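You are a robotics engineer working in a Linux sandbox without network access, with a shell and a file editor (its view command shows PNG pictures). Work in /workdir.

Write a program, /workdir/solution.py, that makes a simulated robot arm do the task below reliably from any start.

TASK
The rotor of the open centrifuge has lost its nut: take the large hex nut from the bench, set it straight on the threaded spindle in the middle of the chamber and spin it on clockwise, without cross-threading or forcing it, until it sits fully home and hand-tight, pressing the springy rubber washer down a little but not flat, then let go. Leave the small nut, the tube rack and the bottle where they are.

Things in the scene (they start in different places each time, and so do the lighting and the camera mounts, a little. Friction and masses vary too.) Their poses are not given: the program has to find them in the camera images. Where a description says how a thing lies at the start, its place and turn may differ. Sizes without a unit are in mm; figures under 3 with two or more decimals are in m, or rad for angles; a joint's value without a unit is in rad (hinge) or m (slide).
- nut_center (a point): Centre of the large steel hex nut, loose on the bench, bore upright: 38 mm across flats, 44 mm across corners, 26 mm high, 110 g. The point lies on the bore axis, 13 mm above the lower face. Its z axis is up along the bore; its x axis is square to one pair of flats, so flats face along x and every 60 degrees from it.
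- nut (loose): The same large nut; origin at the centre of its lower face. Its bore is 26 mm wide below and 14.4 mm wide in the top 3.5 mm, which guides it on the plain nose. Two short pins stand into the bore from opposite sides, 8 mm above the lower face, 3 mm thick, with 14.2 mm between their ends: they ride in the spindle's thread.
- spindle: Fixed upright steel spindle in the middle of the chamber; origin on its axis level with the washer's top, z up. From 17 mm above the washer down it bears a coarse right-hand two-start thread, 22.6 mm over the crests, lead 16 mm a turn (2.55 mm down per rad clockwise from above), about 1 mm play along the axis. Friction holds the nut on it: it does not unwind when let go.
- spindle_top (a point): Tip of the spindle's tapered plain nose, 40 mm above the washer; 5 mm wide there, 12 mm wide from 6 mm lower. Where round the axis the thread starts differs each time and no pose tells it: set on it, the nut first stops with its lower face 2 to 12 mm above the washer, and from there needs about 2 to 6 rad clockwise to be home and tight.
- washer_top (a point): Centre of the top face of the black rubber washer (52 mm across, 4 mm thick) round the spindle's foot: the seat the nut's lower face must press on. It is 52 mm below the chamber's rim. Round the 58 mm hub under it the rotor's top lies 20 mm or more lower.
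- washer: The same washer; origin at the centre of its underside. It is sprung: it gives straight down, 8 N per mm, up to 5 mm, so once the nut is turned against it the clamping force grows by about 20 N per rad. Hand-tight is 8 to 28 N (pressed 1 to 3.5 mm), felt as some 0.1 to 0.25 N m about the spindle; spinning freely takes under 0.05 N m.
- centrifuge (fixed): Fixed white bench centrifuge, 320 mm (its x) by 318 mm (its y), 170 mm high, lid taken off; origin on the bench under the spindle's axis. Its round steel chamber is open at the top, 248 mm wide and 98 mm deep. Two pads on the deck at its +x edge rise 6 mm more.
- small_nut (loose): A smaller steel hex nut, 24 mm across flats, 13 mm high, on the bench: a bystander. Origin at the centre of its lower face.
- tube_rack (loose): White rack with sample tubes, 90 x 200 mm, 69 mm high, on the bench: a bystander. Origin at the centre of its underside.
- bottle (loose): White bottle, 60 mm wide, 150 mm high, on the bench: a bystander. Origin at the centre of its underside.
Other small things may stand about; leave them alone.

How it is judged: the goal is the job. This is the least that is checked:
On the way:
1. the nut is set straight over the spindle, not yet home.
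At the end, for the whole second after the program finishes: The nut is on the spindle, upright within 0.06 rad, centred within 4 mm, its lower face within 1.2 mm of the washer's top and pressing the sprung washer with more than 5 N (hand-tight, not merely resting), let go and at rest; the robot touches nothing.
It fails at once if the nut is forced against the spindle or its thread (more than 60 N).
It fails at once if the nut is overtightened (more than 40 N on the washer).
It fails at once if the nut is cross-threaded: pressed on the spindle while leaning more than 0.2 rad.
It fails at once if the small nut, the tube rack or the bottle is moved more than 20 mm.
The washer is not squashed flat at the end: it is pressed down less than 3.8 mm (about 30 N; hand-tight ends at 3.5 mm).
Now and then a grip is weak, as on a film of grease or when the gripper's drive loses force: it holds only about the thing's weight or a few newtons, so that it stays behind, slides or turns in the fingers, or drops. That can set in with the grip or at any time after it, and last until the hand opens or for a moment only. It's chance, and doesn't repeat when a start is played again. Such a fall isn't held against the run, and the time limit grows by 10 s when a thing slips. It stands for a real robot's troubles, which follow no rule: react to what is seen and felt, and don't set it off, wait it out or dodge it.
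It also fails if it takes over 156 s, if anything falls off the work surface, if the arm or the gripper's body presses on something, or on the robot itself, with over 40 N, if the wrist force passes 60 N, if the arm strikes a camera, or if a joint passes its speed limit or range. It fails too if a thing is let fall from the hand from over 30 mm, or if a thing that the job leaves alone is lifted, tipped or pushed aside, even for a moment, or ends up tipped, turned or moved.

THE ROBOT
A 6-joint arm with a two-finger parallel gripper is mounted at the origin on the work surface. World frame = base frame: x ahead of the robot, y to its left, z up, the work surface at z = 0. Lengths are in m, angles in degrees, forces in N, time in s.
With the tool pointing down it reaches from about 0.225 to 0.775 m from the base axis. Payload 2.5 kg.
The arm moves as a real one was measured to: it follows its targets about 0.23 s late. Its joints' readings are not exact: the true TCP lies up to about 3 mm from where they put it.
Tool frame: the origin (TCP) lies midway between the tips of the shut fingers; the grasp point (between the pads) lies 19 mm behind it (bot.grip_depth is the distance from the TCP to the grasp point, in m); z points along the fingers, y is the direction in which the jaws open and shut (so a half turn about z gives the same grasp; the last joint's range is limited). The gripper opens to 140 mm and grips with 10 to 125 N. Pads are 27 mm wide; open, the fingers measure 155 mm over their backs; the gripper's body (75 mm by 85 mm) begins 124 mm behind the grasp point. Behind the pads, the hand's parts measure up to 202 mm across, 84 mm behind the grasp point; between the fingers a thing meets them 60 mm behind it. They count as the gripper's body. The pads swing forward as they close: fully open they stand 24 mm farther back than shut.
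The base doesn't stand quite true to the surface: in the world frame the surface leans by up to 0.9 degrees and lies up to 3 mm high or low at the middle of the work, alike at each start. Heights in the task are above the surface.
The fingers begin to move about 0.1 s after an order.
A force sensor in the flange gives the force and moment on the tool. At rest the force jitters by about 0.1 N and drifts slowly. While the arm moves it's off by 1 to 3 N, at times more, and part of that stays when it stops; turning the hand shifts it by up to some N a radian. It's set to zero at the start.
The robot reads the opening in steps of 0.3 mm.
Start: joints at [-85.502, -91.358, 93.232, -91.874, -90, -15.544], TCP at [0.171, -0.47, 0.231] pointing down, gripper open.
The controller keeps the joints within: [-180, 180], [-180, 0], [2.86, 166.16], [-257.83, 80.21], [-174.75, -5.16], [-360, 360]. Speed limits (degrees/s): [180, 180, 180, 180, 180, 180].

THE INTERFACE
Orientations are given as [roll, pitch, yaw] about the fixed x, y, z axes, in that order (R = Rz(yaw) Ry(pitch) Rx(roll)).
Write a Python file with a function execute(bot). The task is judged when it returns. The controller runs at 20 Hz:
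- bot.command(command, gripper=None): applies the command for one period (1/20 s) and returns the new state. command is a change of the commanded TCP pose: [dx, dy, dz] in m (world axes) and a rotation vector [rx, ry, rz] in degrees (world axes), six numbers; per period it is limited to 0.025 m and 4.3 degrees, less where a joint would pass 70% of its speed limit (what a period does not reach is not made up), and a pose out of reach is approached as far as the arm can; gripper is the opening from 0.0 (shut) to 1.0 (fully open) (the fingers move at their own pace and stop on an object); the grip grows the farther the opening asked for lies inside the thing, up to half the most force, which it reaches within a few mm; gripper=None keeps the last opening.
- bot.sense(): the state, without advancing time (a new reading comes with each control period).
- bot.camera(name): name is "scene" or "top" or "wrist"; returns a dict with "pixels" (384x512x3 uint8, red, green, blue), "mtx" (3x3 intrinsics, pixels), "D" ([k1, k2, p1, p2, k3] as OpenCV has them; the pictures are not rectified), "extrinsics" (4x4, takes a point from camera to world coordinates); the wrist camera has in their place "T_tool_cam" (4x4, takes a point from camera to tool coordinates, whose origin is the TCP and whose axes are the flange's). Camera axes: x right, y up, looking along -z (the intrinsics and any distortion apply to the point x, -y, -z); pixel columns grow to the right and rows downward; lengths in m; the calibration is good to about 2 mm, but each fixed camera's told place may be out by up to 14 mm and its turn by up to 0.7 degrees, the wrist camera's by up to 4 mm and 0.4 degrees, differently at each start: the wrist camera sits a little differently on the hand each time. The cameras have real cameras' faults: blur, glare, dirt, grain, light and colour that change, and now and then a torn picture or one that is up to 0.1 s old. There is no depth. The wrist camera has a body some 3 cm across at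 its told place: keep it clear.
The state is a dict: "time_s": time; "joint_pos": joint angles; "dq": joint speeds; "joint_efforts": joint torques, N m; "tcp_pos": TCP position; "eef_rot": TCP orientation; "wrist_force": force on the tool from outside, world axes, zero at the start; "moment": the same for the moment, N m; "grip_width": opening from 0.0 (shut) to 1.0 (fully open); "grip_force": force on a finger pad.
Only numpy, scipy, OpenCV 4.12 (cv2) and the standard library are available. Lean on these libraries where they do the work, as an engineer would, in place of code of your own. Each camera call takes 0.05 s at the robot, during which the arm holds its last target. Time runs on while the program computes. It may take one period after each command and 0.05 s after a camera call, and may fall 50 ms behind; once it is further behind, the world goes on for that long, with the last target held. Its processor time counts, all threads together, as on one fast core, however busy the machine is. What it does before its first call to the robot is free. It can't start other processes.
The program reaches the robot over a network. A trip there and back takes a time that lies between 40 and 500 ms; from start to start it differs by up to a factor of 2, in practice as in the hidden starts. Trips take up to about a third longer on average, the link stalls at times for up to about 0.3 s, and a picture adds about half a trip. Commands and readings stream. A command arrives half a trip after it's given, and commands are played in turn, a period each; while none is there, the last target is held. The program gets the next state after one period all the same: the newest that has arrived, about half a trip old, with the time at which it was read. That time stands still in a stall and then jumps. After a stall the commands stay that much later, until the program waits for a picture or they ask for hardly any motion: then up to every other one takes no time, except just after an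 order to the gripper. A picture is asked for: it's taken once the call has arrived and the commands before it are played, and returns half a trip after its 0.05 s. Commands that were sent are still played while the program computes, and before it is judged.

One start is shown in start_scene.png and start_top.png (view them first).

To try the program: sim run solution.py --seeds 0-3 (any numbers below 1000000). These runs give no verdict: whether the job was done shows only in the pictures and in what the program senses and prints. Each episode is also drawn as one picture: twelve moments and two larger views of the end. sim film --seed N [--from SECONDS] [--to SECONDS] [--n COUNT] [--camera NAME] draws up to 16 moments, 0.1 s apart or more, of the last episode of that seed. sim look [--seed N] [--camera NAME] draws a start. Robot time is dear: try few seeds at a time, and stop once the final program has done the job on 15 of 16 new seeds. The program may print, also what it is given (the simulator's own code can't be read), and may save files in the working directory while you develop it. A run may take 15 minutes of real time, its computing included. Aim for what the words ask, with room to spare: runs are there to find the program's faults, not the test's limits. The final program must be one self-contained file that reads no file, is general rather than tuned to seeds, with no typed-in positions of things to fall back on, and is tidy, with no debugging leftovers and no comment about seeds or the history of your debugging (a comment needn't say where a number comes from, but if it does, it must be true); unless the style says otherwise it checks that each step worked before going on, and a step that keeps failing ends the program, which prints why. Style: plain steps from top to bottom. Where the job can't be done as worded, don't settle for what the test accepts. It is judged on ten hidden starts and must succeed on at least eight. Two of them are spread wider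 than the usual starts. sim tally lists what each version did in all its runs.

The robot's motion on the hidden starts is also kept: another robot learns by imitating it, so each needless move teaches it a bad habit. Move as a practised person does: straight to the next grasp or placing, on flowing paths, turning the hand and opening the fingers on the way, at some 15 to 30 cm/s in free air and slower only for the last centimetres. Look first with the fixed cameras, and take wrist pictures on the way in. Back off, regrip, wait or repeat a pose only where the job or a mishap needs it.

View /workdir/start_scene.png

View /workdir/start_top.png

```bash
cd /workdir; ls -la; sim --help; sim run --help; sim look --help; sim film --help; nproc; python3 -c "import matplotlib; print(1)"
```

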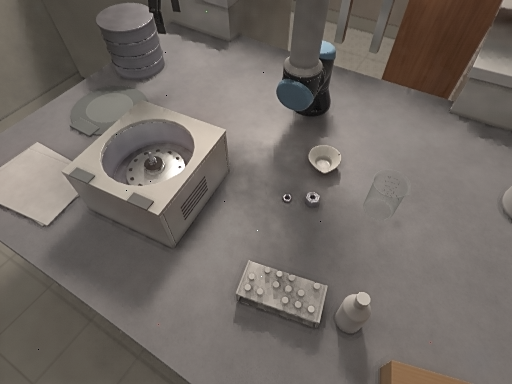

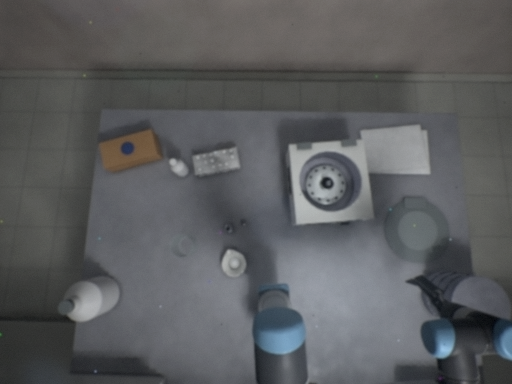

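```text
total 460
drwxr-xr-x  3 agent agent   4096 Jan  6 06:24 .
drwxr-xr-x 23 root  root    4096 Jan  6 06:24 ..
drwxr-xr-x  2 agent agent   4096 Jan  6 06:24 pics
-rw-r--r--  1 agent agent 222509 Jan  1  1970 start_scene.png
-rw-r--r--  1 agent agent 232393 Jan  1  1970 start_top.png
usage: sim [-h] {run,look,film,tally} ...

positional arguments:
  {run,look,film,tally}

options:
  -h, --help            show this help message and exit
usage: sim run [-h] [--seeds SEEDS] [--film] program

positional arguments:
  program

options:
  -h, --help     show this help message and exit
  --seeds SEEDS
  --film
usage: sim look [-h] [--seed SEED] [--camera CAMERA]

options:
  -h, --help       show this help message and exit
  --seed SEED
  --camera CAMERA
usage: sim film [-h] [--seed SEED] [--from START] [--to STOP] [--n N]
                [--camera CAMERA]

options:
  -h, --help       show this help message and exit
  --seed SEED
  --from START
  --to STOP
  --n N
  --camera CAMERA
4
Traceback (most recent call last):
  File "<string>", line 1, in <module>
    import matplotlib; print(1)
    ^^^^^^^^^^^^^^^^^
ModuleNotFoundError: No module named 'matplotlib'
```

```bash
cd /workdir; for s in 0 1 2 3 4 5; do for c in scene top wrist; do sim look --seed $s --camera $c; done; done; ls pics; python3 -c "import cv2,scipy,numpy;print(cv2.__version__,scipy.__version__,numpy.__version__)"; sim tally
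```

```text
picture: /workdir/pics/look_1.png
picture: /workdir/pics/look_2.png
picture: /workdir/pics/look_3.png
picture: /workdir/pics/look_4.png
picture: /workdir/pics/look_5.png
picture: /workdir/pics/look_6.png
picture: /workdir/pics/look_7.png
picture: /workdir/pics/look_8.png
picture: /workdir/pics/look_9.png
picture: /workdir/pics/look_10.png
picture: /workdir/pics/look_11.png
picture: /workdir/pics/look_12.png
picture: /workdir/pics/look_13.png
picture: /workdir/pics/look_14.png
picture: /workdir/pics/look_15.png
picture: /workdir/pics/look_16.png
picture: /workdir/pics/look_17.png
picture: /workdir/pics/look_18.png
look_1.png
look_10.png
look_11.png
look_12.png
look_13.png
look_14.png
look_15.png
look_16.png
look_17.png
look_18.png
look_2.png
look_3.png
look_4.png
look_5.png
look_6.png
look_7.png
look_8.png
look_9.png
4.12.0 1.16.1 2.3.5
no runs yet
```

```bash
cd /workdir; python3 -c "
import cv2,numpy as np
im=[cv2.imread(f'pics/look_{i}.png') for i in range(1,19)]
print(im[0].shape)
for k in range(2):
  cv2.imwrite(f'm{k}.png',np.vstack([np.hstack(im[9*k+3*r:9*k+3*r+3]) for r in range(3)]))
"
```

View /workdir/m0.png

View /workdir/m1.png

```text
(384, 512, 3)
```

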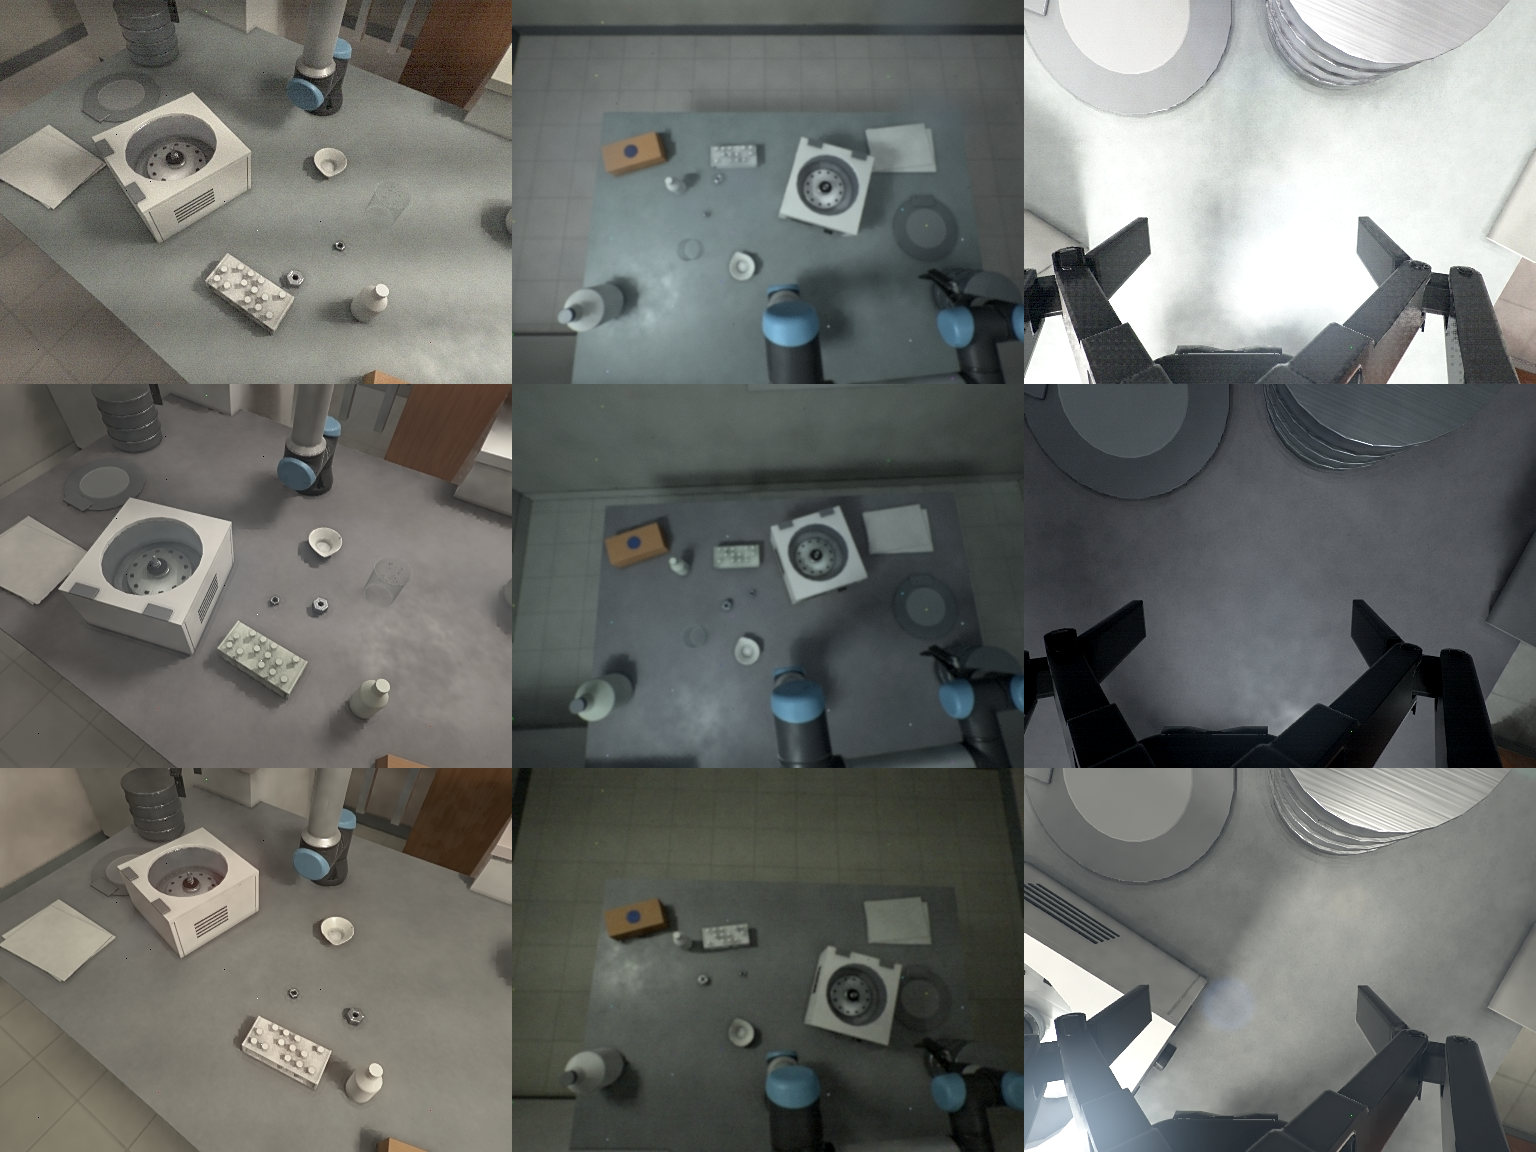

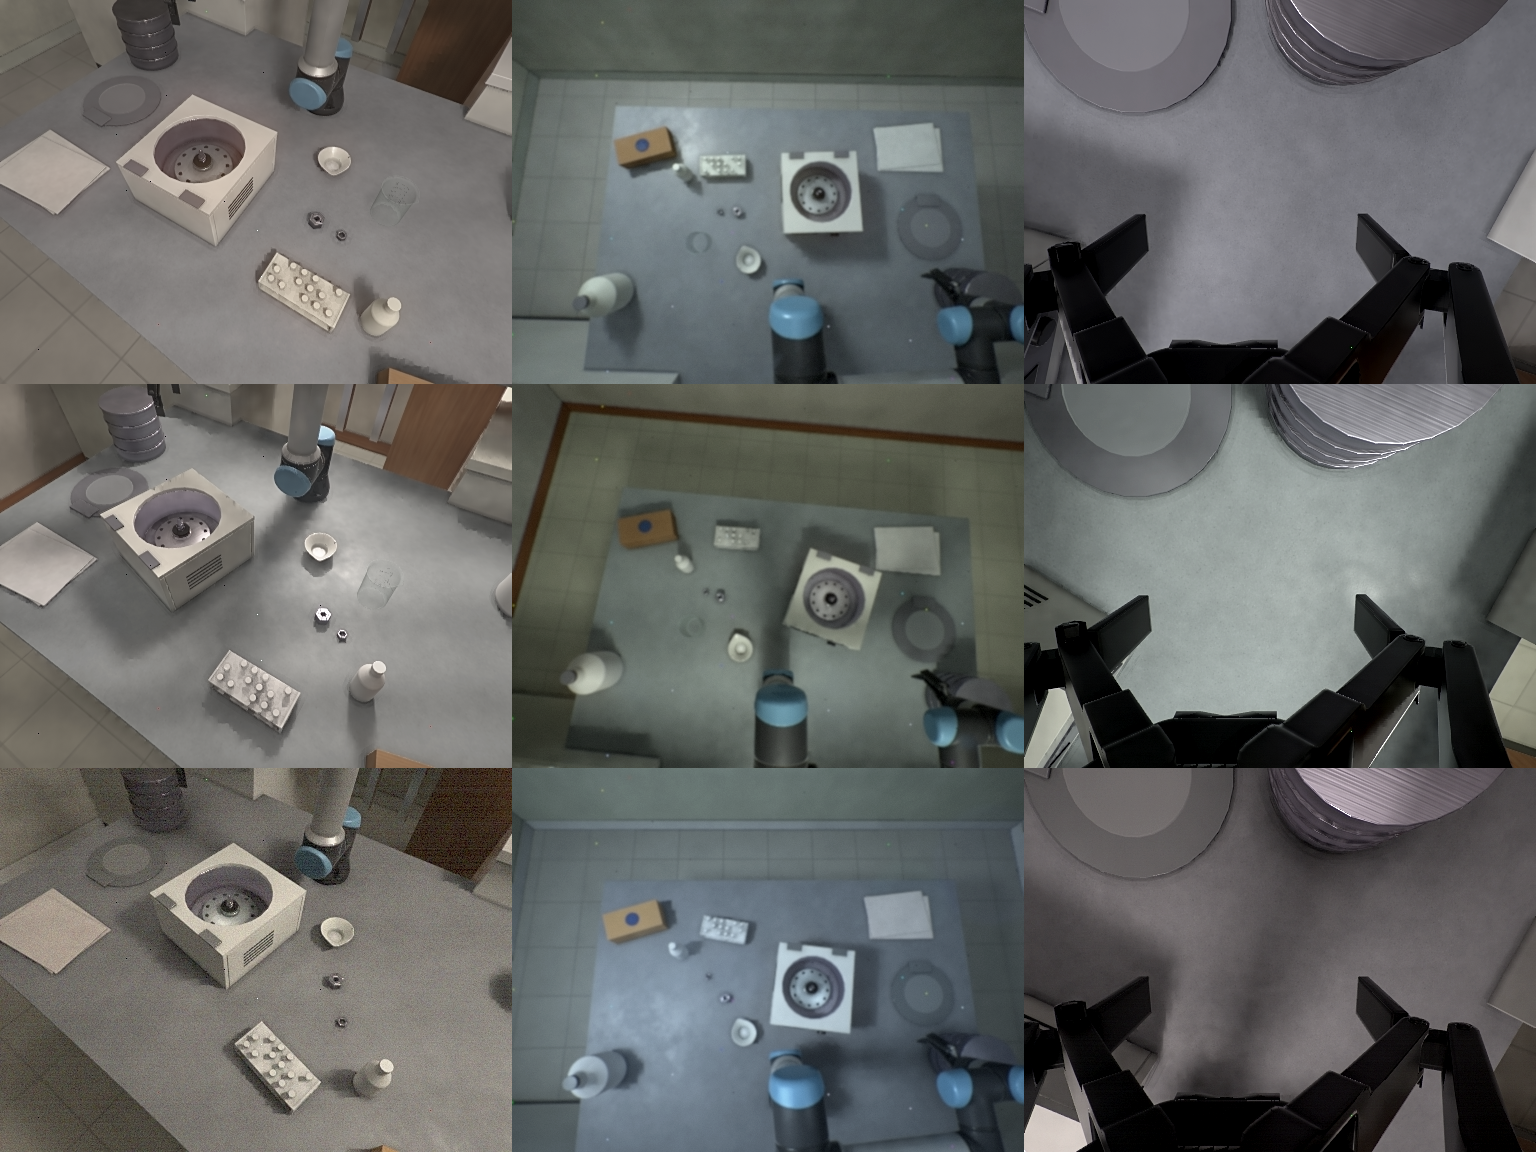

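```bash
cd /workdir; mkdir -p data; cat > probe0.py <<'E'
import pickle,time,os,numpy as np
def execute(bot):
    s=bot.sense(); d={'s':s}
    for c in ('scene','top','wrist'):
        d[c]=[bot.camera(c) for _ in range(2 if c!='wrist' else 1)]
    print(bot.sense()['time_s'], bot.grip_depth)
    n=len(os.listdir('data'))
    pickle.dump(d,open(f'data/s_{time.time():.3f}.pk','wb'))
    np.set_printoptions(precision=4,suppress=True)
    if n==0:
        print(s)
        for c in ('scene','top','wrist'):
            print({k:v for k,v in d[c][0].items() if k!='pixels'})
E
time sim run probe0.py --seeds 0-1; ls data pics; sim tally
```

```text
seed 0: ran (4.8 s)
  peaks (forces smoothed over 0.04 s; joint_speed as a share of its limit): {'wrist_N': 0.03, 'joint_speed': 0.0}
  printed:
    3.3083 0.0188
    {'time_s': 0.0, 'joint_pos': array([-85.5023, -91.3581,  93.2317, -91.8738, -90.0002, -15.5448]), 'dq': array([ 0.0466, -0.0212, -0.0457, -0.0119, -0.0397, -0.0008]), 'joint_efforts': array([ -0.294 , -22.5092, -23.7184,  -2.6674,  -0.0335,   0.0068]), 'tcp_pos': array([ 0.1714, -0.4697,  0.2312]), 'eef_rot': array([179.9997,  -0.0001, -69.9575]), 'wrist_force': array([0., 0., 0.]), 'moment': array([-0.0001, -0.0009,  0.0005]), 'grip_force': 0.0, 'grip_width': 0.9991785714285714}
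    {'mtx': array([[330.72,   0.  , 251.74],
           [  0.  , 330.72, 197.9 ],
           [  0.  ,   0.  ,   1.  ]]), 'D': array([0.05, 0.  , 0.  , 0.  , 0.  ]), 'extrinsics': array([[-0.591 , -0.6732,  0.4444,  0.9373],
           [ 0.8066, -0.4977,  0.3188,  0.3708],
           [ 0.0066,  0.5469,  0.8372,  0.8514],
           [ 0.    ,  0.    ,  0.    ,  1.    ]])}
    {'mtx': array([[280.064,   0.   , 254.54 ],
           [  0.   , 280.064, 192.076],
           [  0.   ,   0.   ,   1.   ]]), 'D': array([0., 0., 0., 0., 0.]), 'extrinsics': array([[-0.013 ,  0.979 , -0.2035,  0.3342],
           [-0.9999, -0.0128,  0.0022,  0.0759],
           [-0.0005,  0.2035,  0.9791,  1.2363],
           [ 0.    ,  0.    ,  0.    ,  1.    ]])}
    {'mtx': array([[312.496,   0.   , 249.044],
           [  0.   , 311.656, 191.284],
           [  0.   ,   0.   ,   1.   ]]), 'D': array([-0.0535,  0.0602,  0.0003,  0.0004, -0.0199]), 'T_tool_cam': array([[ 0.0013,  0.9762,  0.217 ,  0.0722],
           [ 1.    , -0.001 , -0.0014,  0.0152],
           [-0.0011,  0.217 , -0.9762, -0.2239],
           [ 0.    ,  0.    ,  0.    ,  1.    ]])}
seed 1: ran (5.66 s)
  peaks (forces smoothed over 0.04 s; joint_speed as a share of its limit): {'wrist_N': 0.03, 'joint_speed': 0.0}
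  printed:
    4.1 0.0188
2 run
data:
s_1799216705.115.pk
s_1799216705.401.pk

pics:
look_1.png
look_10.png
look_11.png
look_12.png
look_13.png
look_14.png
look_15.png
look_16.png
look_17.png
look_18.png
look_2.png
look_3.png
look_4.png
look_5.png
look_6.png
look_7.png
look_8.png
look_9.png
version 1, probe0.py: 2 runs, on seeds 0-1; peak wrist force 0 N, highest fall 0 mm, largest shift of a thing to be left alone 0 mm
The program as it stands hasn't run.

real	0m3.835s
user	0m0.012s
sys	0m0.011s
```

```bash
cd /workdir; mv data/s_*705.115.pk data/s_0.pk; mv data/s_*705.401.pk data/s_1.pk; for s in $(seq 2 23); do sim run probe0.py --seeds $s | grep -A1 printed | tail -1; mv data/s_1???*.pk data/s_$s.pk; done; ls data
```

```text
    4.2083 0.0188
    3.2667 0.0188
    2.9417 0.0188
    3.3 0.0188
    2.9583 0.0188
    3.15 0.0188
    4.375 0.0188
    4.4 0.0188
    3.775 0.0188
    4.1417 0.0188
    3.05 0.0188
    3.4667 0.0188
    3.4 0.0188
    3.3917 0.0188
    2.6667 0.0188
    4.35 0.0188
    4.2 0.0188
    3.4667 0.0188
    2.6833 0.0188
    4.0 0.0188
    4.1417 0.0188
    4.05 0.0188
s_0.pk
s_1.pk
s_10.pk
s_11.pk
s_12.pk
s_13.pk
s_14.pk
s_15.pk
s_16.pk
s_17.pk
s_18.pk
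s_19.pk
s_2.pk
s_20.pk
s_21.pk
s_22.pk
s_23.pk
s_3.pk
s_4.pk
s_5.pk
s_6.pk
s_7.pk
s_8.pk
s_9.pk
```

```bash
cd /workdir; cat > dev.py <<'E'
import pickle,cv2,numpy as np
np.set_printoptions(precision=4,suppress=True,linewidth=160)
def load(s): return pickle.load(open(f'data/s_{s}.pk','rb'))
def proj(c,T,P):
    p=(P-T[:3,3])@T[:3,:3]*[1,-1,-1]
    x=p[...,0]/p[...,2];y=p[...,1]/p[...,2];k1,k2,p1,p2,k3=c['D'];r=x*x+y*y
    f=1+r*(k1+r*(k2+r*k3));K=c['mtx']
    return np.stack([K[0,0]*(x*f+2*p1*x*y+p2*(r+2*x*x))+K[0,2],K[1,1]*(y*f+p1*(r+2*y*y)+2*p2*x*y)+K[1,2]],-1)
def ortho(c,T,x0,x1,y0,y1,z,res):
    X,Y=np.meshgrid(np.arange(x1,x0,-res),np.arange(y1,y0,-res),indexing='ij')
    m=proj(c,T,np.stack([X,Y,X*0+z],-1)).astype(np.float32)
    return cv2.remap(c['pixels'],m,None,cv2.INTER_CUBIC)[...,::-1].copy()
def tile(ims,n):
    ims=list(ims)
    while len(ims)%n: ims.append(ims[0]*0)
    return np.vstack([np.hstack(ims[i:i+n]) for i in range(0,len(ims),n)])
E
python3 -c "
from dev import *
for cam in ('scene','top'):
  o=[]
  for s in range(24):
    c=load(s)[cam][0]; o.append(ortho(c,c['extrinsics'],0.15,0.85,-0.55,0.55,0.02,0.0028))
  cv2.imwrite(cam+'_o.png',tile(o,4))
"
```

View /workdir/scene_o.png

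View /workdir/top_o.png

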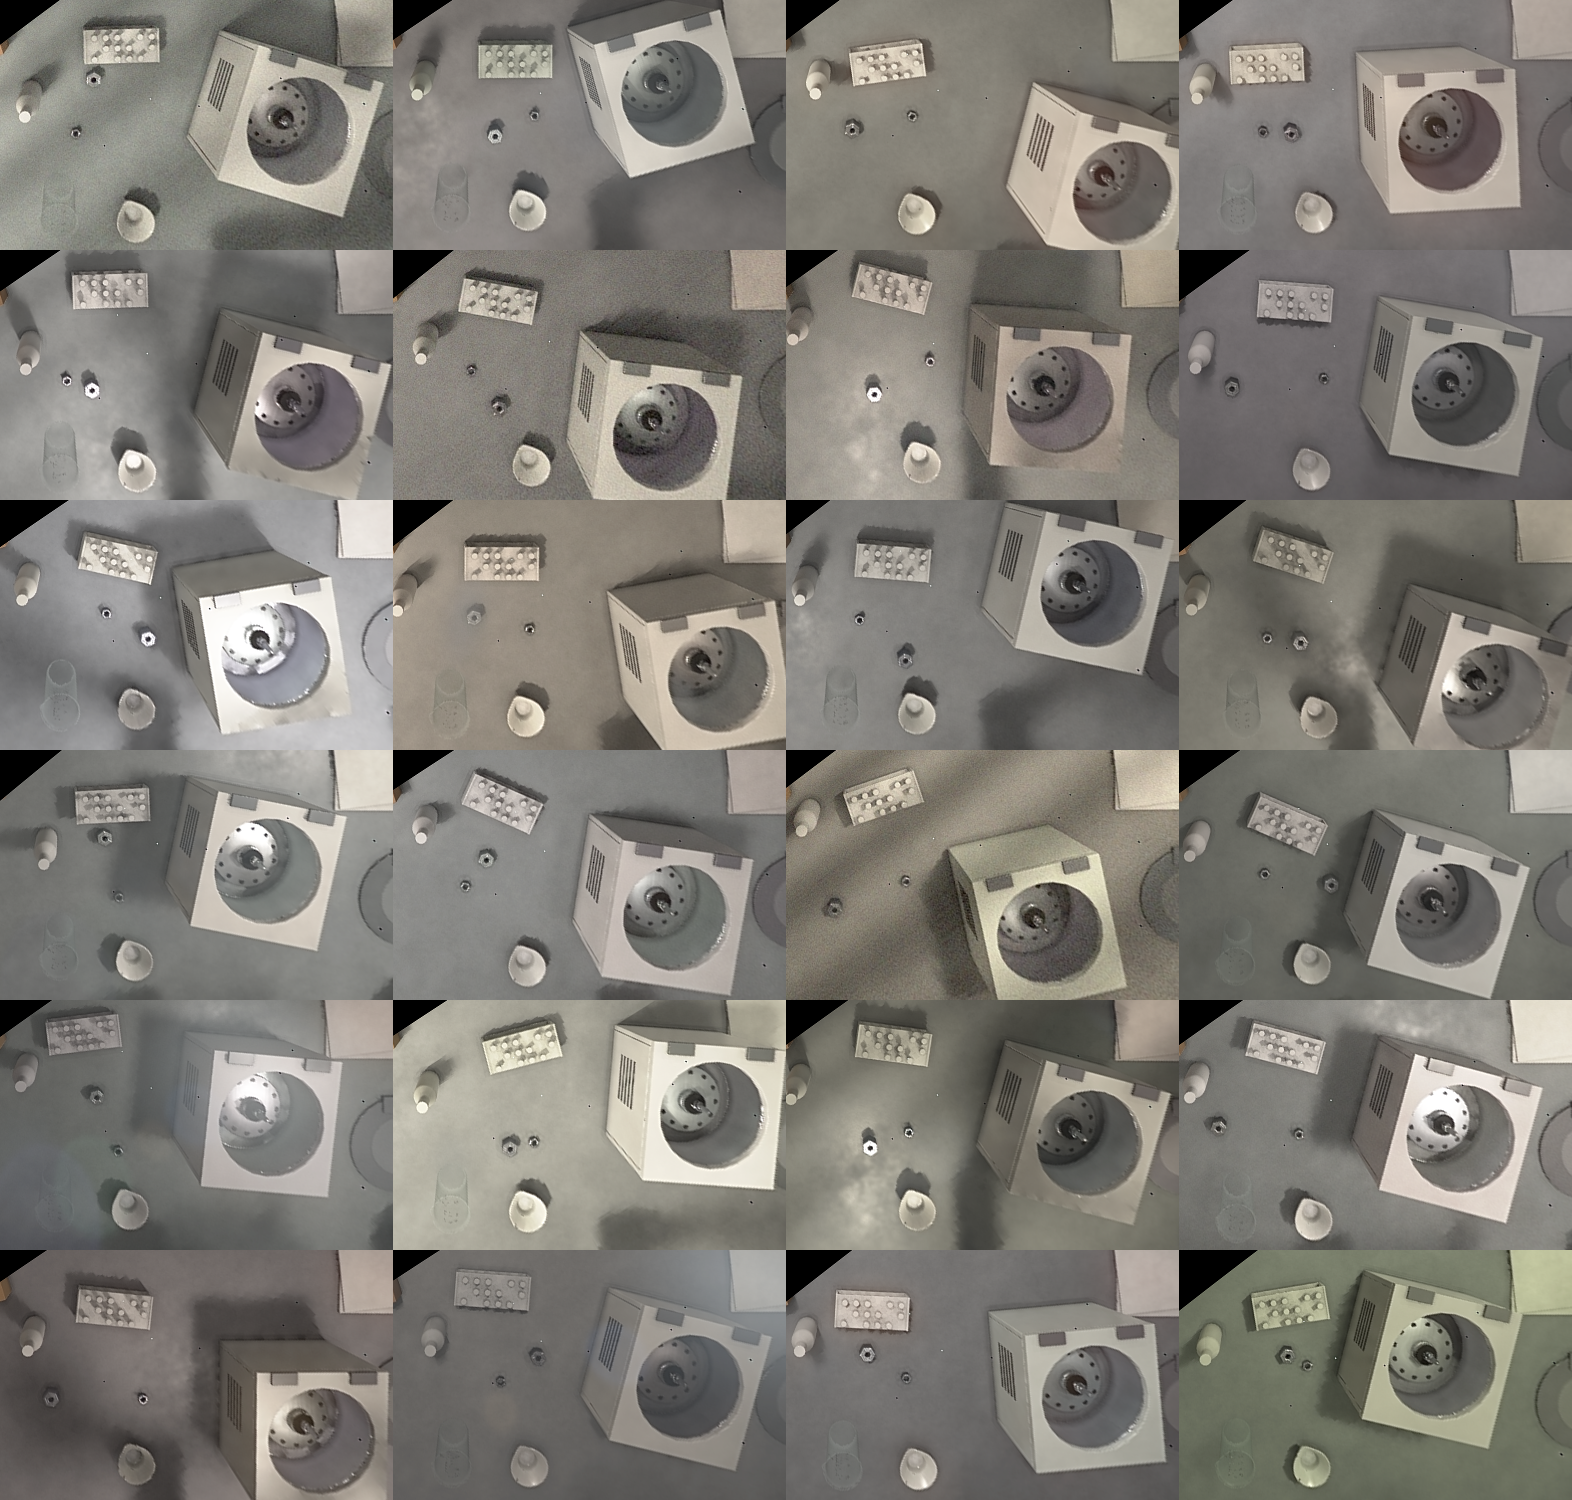

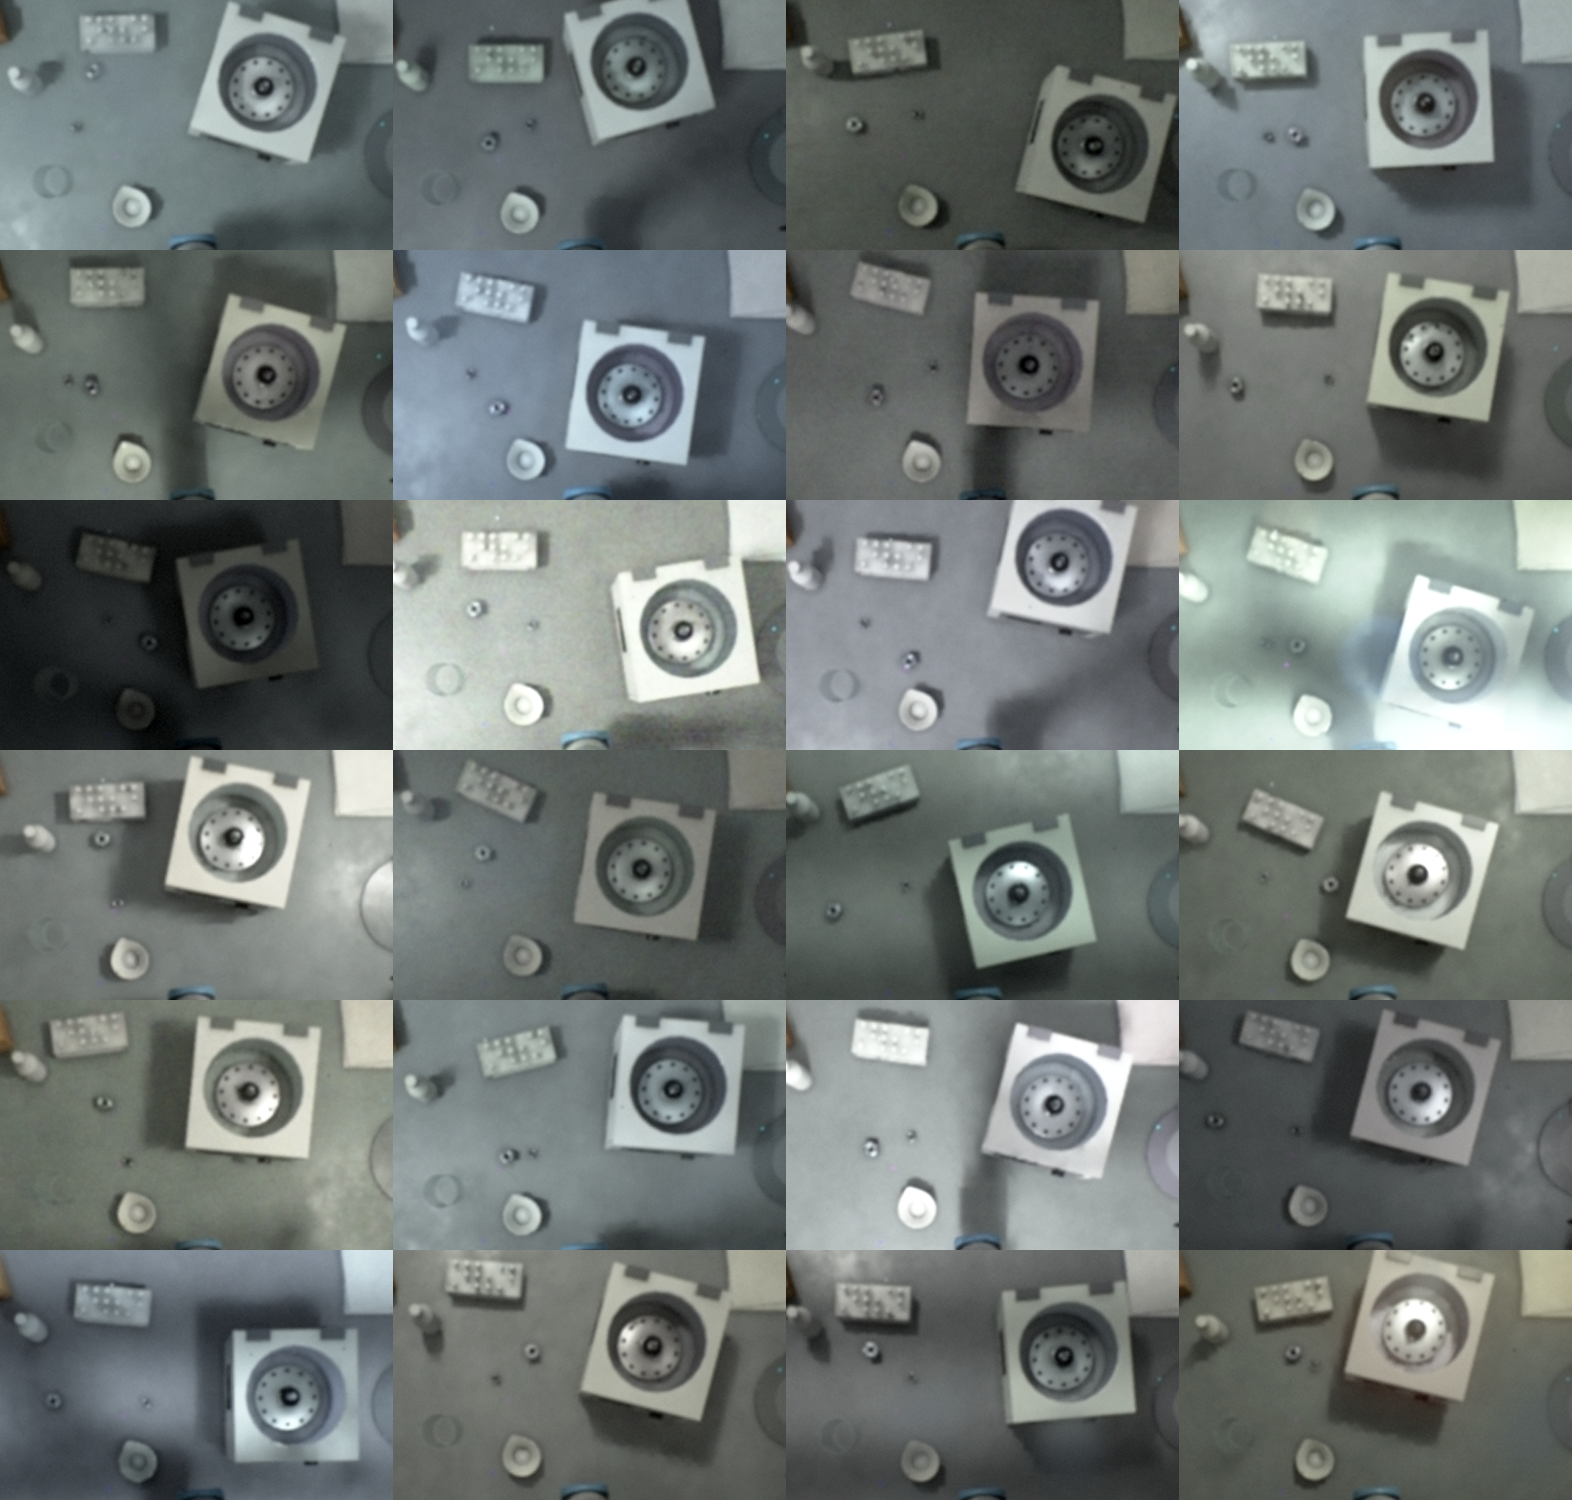

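```bash
cd /workdir; python3 -c "
from dev import *
o=[]
for s in (0,3,7,9,15,16):
    c=load(s)['scene'][0]; o.append(cv2.resize(c['pixels'][160:360,190:420,::-1],None,fx=2.6,fy=2.6,interpolation=cv2.INTER_CUBIC))
cv2.imwrite('a.png',tile(o,3))
"
```

View /workdir/a.png

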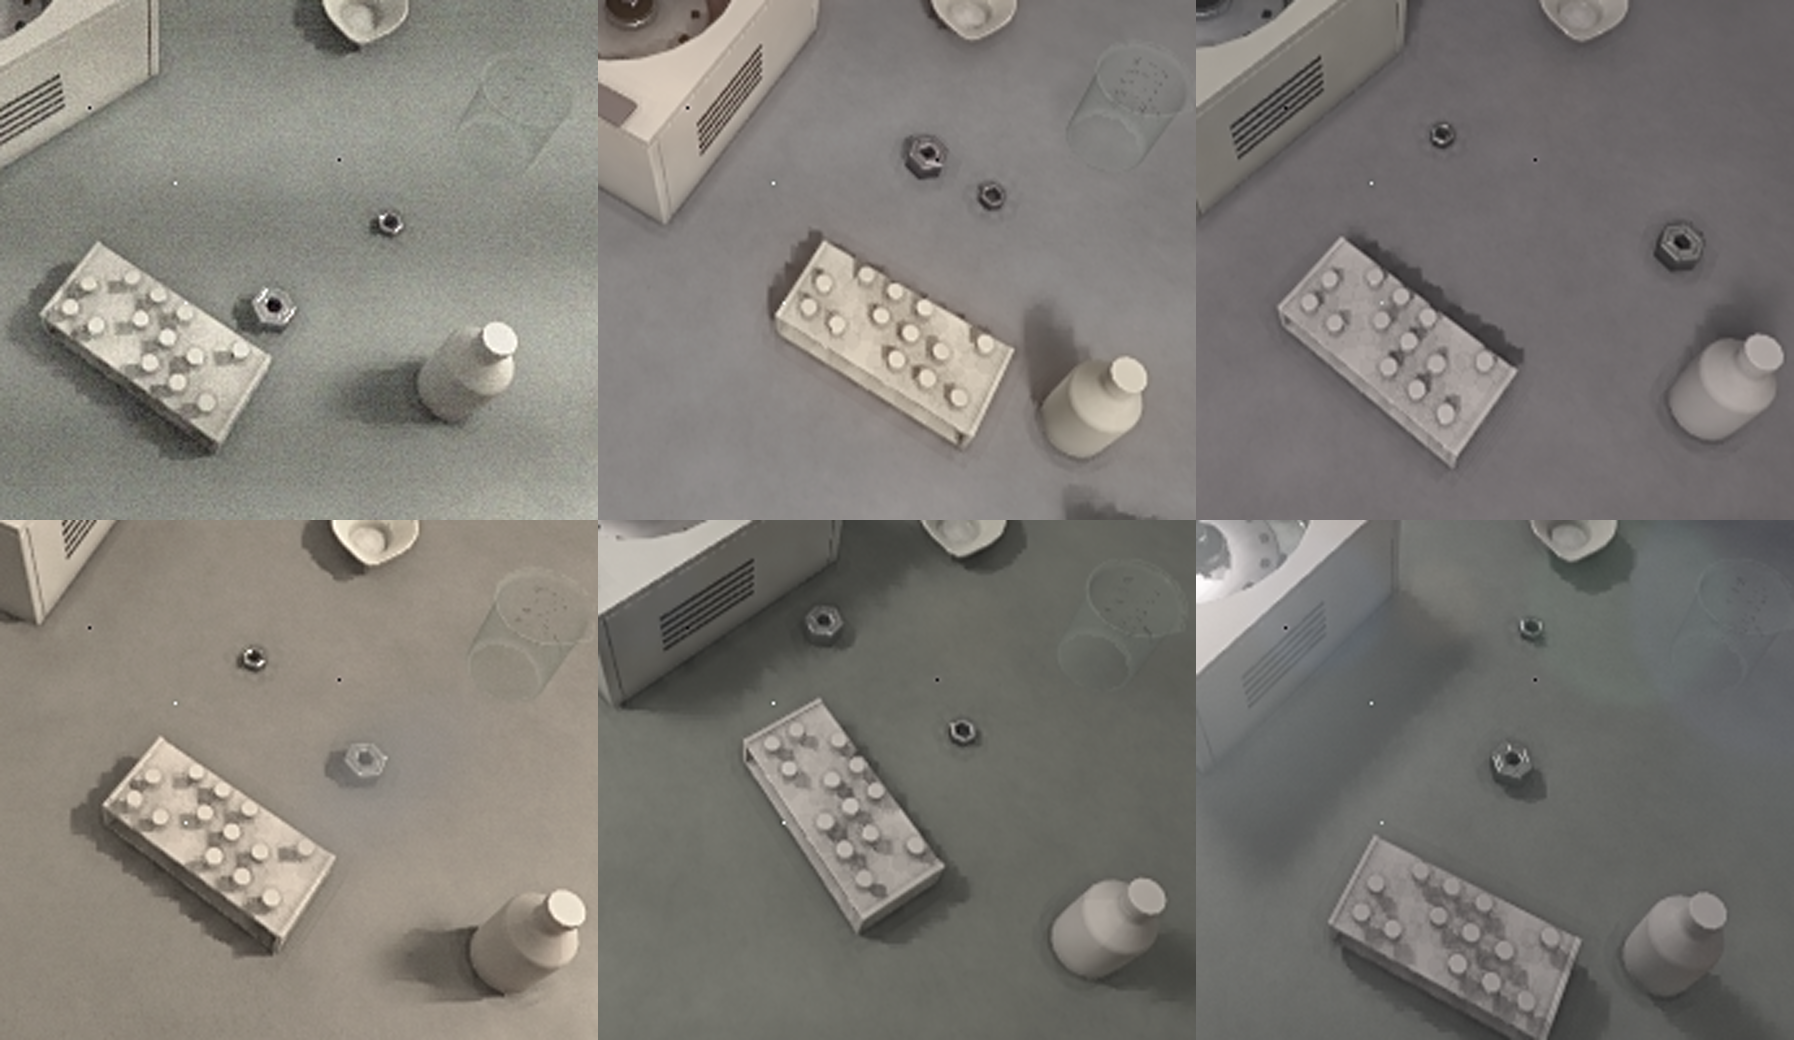

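```bash
cd /workdir; cat > coarse.py <<'E'
import cv2,numpy as np
from dev import proj
class Plan:
    def __init__(s,c,T,centre,half,z,res,blur=1.0):
        s.res=res; s.origin=np.array(centre[:2])-half
        n=(2*np.array(half)/res).astype(int)+1
        X,Y=np.meshgrid(s.origin[0]+res*np.arange(n[0]),s.origin[1]+res*np.arange(n[1]))
        m=proj(c,T,np.stack([X,Y,X*0+z],-1)).astype(np.float32)
        g=np.log(c['pixels'].astype(np.float32).mean(2)+12)
        s.g=cv2.GaussianBlur(cv2.remap(g,m,None,cv2.INTER_CUBIC,borderMode=cv2.BORDER_REPLICATE),(0,0),blur)
        gx=cv2.Sobel(s.g,-1,1,0);gy=cv2.Sobel(s.g,-1,0,1)
        mag=np.hypot(gx,gy); e=3*np.median(mag)+0.02
        d=np.hypot(mag,e); s.gx=gx/d; s.gy=gy/d
        s.c2=s.gx**2-s.gy**2; s.s2=2*s.gx*s.gy
    def match(s,pts,nrm,signed):
        r=int(np.abs(pts).max()/s.res)+2
        w=nrm if signed else np.c_[nrm[:,0]**2-nrm[:,1]**2,2*nrm[:,0]*nrm[:,1]]
        ij=np.round(pts/s.res).astype(int)+r
        out=0
        for k,f in enumerate((s.gx,s.gy) if signed else (s.c2,s.s2)):
            K=np.zeros((2*r+1,2*r+1),np.float32); np.add.at(K,(ij[:,1],ij[:,0]),w[:,k]/len(pts))
            out=out+cv2.filter2D(f,-1,K,borderType=cv2.BORDER_CONSTANT)
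        return out
    def xy(s,sc):
        i=np.unravel_index(np.argmax(sc),sc.shape); return s.origin+s.res*np.array(i[-1:-3:-1]),i[0],sc[i]
def circle(r,n=72):
    a=np.arange(n)*2*np.pi/n; u=np.c_[np.cos(a),np.sin(a)]; return r*u,u
def poly(ap,half,yaw,n=20):
    P=[];N=[]
    for k,(d,h) in enumerate(zip(ap,half)):
        a=yaw+2*np.pi*k/len(ap); u=np.array([np.cos(a),np.sin(a)]); v=np.array([-u[1],u[0]])
        P.append(d*u+np.linspace(-h,h,n)[:,None]*v); N.append(np.tile(u,(n,1)))
    return np.vstack(P),np.vstack(N)
def rect(a,b,yaw): return poly([a/2,b/2]*2,[b/2,a/2]*2,yaw,50)
def hexa(w,yaw): return poly([w/2]*6,[w*.25]*6,yaw,12)
E
cat > t1.py <<'E'
from dev import *; from coarse import *; import time,sys
C=(0.5,0.0);H=np.array([0.42,0.68])
o=[];res={}
for s in range(24):
  d=load(s); out=[];t=time.process_time()
  for cam in ('scene','top'):
    c=d[cam][0];T=c['extrinsics']
    p=Plan(c,T,C,H,0.17,0.004)
    rim=p.match(*circle(0.124,200),True); yaws=np.radians(np.arange(-45,45,3))
    xy,i,v=p.xy(np.array([2*rim-p.match(*rect(.32,.318,y),True) for y in yaws]))
    out.append((xy,yaws[i],v))
  c=d['scene'][0];T=c['extrinsics']
  p=Plan(c,T,C,H,0.026,0.0015,1.0)
  bore=p.match(*circle(0.0072,36),True); yaws=np.radians(np.arange(0,60,10))
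  hx=np.array([p.match(*hexa(.038,y),False) for y in yaws])
  sc=(hx+bore).max(0)
  X,Y=np.meshgrid(*[p.origin[k]+p.res*np.arange(sc.shape[1-k]) for k in (0,1)])
  sc[np.hypot(X-out[0][0][0],Y-out[0][0][1])<0.18]=0
  l=[]
  for k in range(3):
    i=np.unravel_index(sc.argmax(),sc.shape); xy,_,v=p.xy(sc); l.append(np.r_[xy,v,bore[i],hx[:,i[0],i[1]].argmax()*10]); sc[np.hypot(X-xy[0],Y-xy[1])<0.03]=0
  print(s,*[f'{a} {np.degrees(b):.0f} {v:.2f}' for a,b,v in out],'|',*[x.round(2) for x in l],f'{time.process_time()-t:.2f}')
  res[s]=(out,l)
pickle.dump(res,open('coarse.pk','wb'))
E
python3 t1.py
```

```text
0 [ 0.568 -0.168] -18 2.42 [ 0.584 -0.164] -18 2.76 | [ 0.63  0.29  1.67  0.99 30.  ] [0.48 0.34 1.23 0.9  0.  ] [0.74 0.12 0.89 0.75 0.  ] 0.76
1 [ 0.656 -0.12 ] 15 2.54 [ 0.632 -0.112] 15 2.87 | [ 0.47  0.27  1.91  0.99 10.  ] [ 0.53  0.16  1.29  0.97 50.  ] [ 0.69  0.25  1.15  0.8  10.  ] 0.62
2 [ 0.436 -0.244] -15 1.61 [ 0.432 -0.272] -15 2.76 | [ 0.49  0.37  1.61  0.96 20.  ] [ 0.53  0.2   1.45  0.9  50.  ] [ 0.7   0.27  1.24  0.92 10.  ] 0.61
3 [ 0.548 -0.1  ] 3 2.46 [ 0.544 -0.12 ] 3 2.78 | [ 0.48  0.24  1.63  0.96 40.  ] [ 0.49  0.32  1.46  0.92 50.  ] [ 0.21 -0.67  1.07  0.76 30.  ] 0.63
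4 [ 0.484 -0.184] -12 2.25 [ 0.484 -0.172] -15 2.75 | [ 0.46  0.29  1.89  0.99 30.  ] [ 0.49  0.36  1.27  0.95 10.  ] [0.71 0.2  1.03 0.76 0.  ] 0.61
5 [ 0.44  -0.104] -9 2.50 [ 0.436 -0.1  ] -9 2.80 | [ 0.41  0.25  1.37  0.97 50.  ] [0.51 0.33 1.16 0.91 0.  ] [ 0.7   0.17  1.02  0.81 40.  ] 0.62
6 [ 0.524 -0.108] -3 2.31 [ 0.516 -0.116] -3 2.65 | [ 0.45  0.3   1.84  0.98 10.  ] [ 0.54  0.15  1.13  0.95 10.  ] [ 0.74  0.34  0.94  0.78 30.  ] 0.64
7 [ 0.54  -0.132] -9 2.51 [ 0.544 -0.144] -9 2.69 | [ 0.47  0.4   1.74  0.98 40.  ] [ 0.49  0.15  1.48  0.92 10.  ] [ 0.72  0.3   1.12  0.75 50.  ] 0.62
8 [ 0.52  -0.108] 9 2.12 [ 0.512 -0.112] 9 2.65 | [ 0.47  0.14  1.92  0.99 20.  ] [ 0.54  0.25  1.4   0.98 20.  ] [ 0.71  0.28  1.16  0.88 50.  ] 0.64
9 [ 0.46 -0.22] 12 2.18 [ 0.472 -0.228] 9 2.71 | [ 0.52  0.33  1.77  0.97 40.  ] [ 0.49  0.17  1.41  0.92 10.  ] [0.65 0.26 1.07 0.75 0.  ] 0.65
10 [ 0.652 -0.18 ] -12 2.41 [ 0.648 -0.192] -12 2.80 | [ 0.4   0.22  1.7   0.97 40.  ] [ 0.52  0.34  1.3   0.98 10.  ] [0.43 0.21 1.14 0.64 0.  ] 0.65
11 [ 0.416 -0.2  ] -12 1.91 [ 0.404 -0.192] -15 2.05 | [0.45 0.21 1.83 0.96 0.  ] [ 0.47  0.31  1.41  0.97 10.  ] [ 0.7   0.32  1.14  0.72 50.  ] 0.63
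12 [ 0.592 -0.088] -12 2.31 [ 0.584 -0.088] -12 2.69 | [ 0.61  0.26  1.83  0.99 40.  ] [ 0.44  0.22  1.23  0.94 20.  ] [ 0.67  0.27  1.04  0.82 10.  ] 0.63
13 [ 0.488 -0.124] -9 2.46 [ 0.504 -0.128] -9 2.71 | [ 0.55  0.29  1.8   0.99 20.  ] [ 0.47  0.35  1.45  0.97 50.  ] [ 0.68  0.16  1.1   0.79 10.  ] 0.63
14 [ 0.452 -0.084] 15 2.01 [ 0.444 -0.084] 12 2.72 | [0.41 0.41 1.42 0.93 0.  ] [ 0.49  0.22  1.24  0.89 50.  ] [ 0.72  0.34  1.02  0.83 30.  ] 0.64
15 [ 0.492 -0.1  ] -12 2.32 [ 0.492 -0.104] -15 2.66 | [ 0.48  0.13  1.88  0.98 30.  ] [0.51 0.31 1.52 0.92 0.  ] [ 0.7   0.32  1.19  0.88 40.  ] 0.64
16 [ 0.592 -0.1  ] 0 1.99 [ 0.572 -0.128] -6 2.72 | [ 0.58  0.28  1.64  0.97 20.  ] [ 0.43  0.22  1.24  0.89 20.  ] [0.76 0.36 1.01 0.6  0.  ] 0.67
17 [ 0.604 -0.212] -6 2.56 [ 0.58  -0.204] -6 2.75 | [ 0.44  0.22  1.75  0.96 30.  ] [ 0.46  0.16  1.42  0.92 10.  ] [ 0.74  0.24  1.11  0.89 20.  ] 0.64
18 [ 0.548 -0.168] -12 1.93 [ 0.536 -0.18 ] -15 2.69 | [ 0.44  0.32  1.89  0.99 30.  ] [ 0.48  0.21  1.36  0.95 10.  ] [0.73 0.33 1.1  0.92 0.  ] 0.63
19 [ 0.556 -0.124] -15 2.23 [ 0.572 -0.112] -15 2.60 | [ 0.49  0.44  1.56  0.97 10.  ] [ 0.48  0.22  1.39  0.98 50.  ] [0.69 0.26 1.1  0.88 0.  ] 0.62
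20 [ 0.432 -0.22 ] 3 2.24 [ 0.432 -0.232] 0 2.49 | [ 0.44  0.41  1.92  0.98 50.  ] [ 0.44  0.15  1.4   0.95 10.  ] [0.67 0.32 1.13 0.7  0.  ] 0.62
21 [ 0.552 -0.164] -15 2.51 [ 0.56  -0.152] -15 2.71 | [ 0.55  0.15  1.7   0.95 50.  ] [ 0.48  0.25  1.24  0.85 50.  ] [ 0.27  0.15  0.88  0.64 20.  ] 0.62
22 [ 0.532 -0.18 ] 6 2.27 [ 0.532 -0.2  ] 3 2.61 | [0.56 0.32 1.9  0.98 0.  ] [ 0.49  0.22  1.43  0.94 10.  ] [ 0.19 -0.66  0.99  0.77 50.  ] 0.62
23 [ 0.608 -0.08 ] -15 2.45 [ 0.608 -0.1  ] -15 2.48 | [ 0.56  0.25  1.64  0.97 50.  ] [ 0.53  0.19  1.46  0.99 20.  ] [ 0.7   0.33  1.18  0.93 10.  ] 0.63
```

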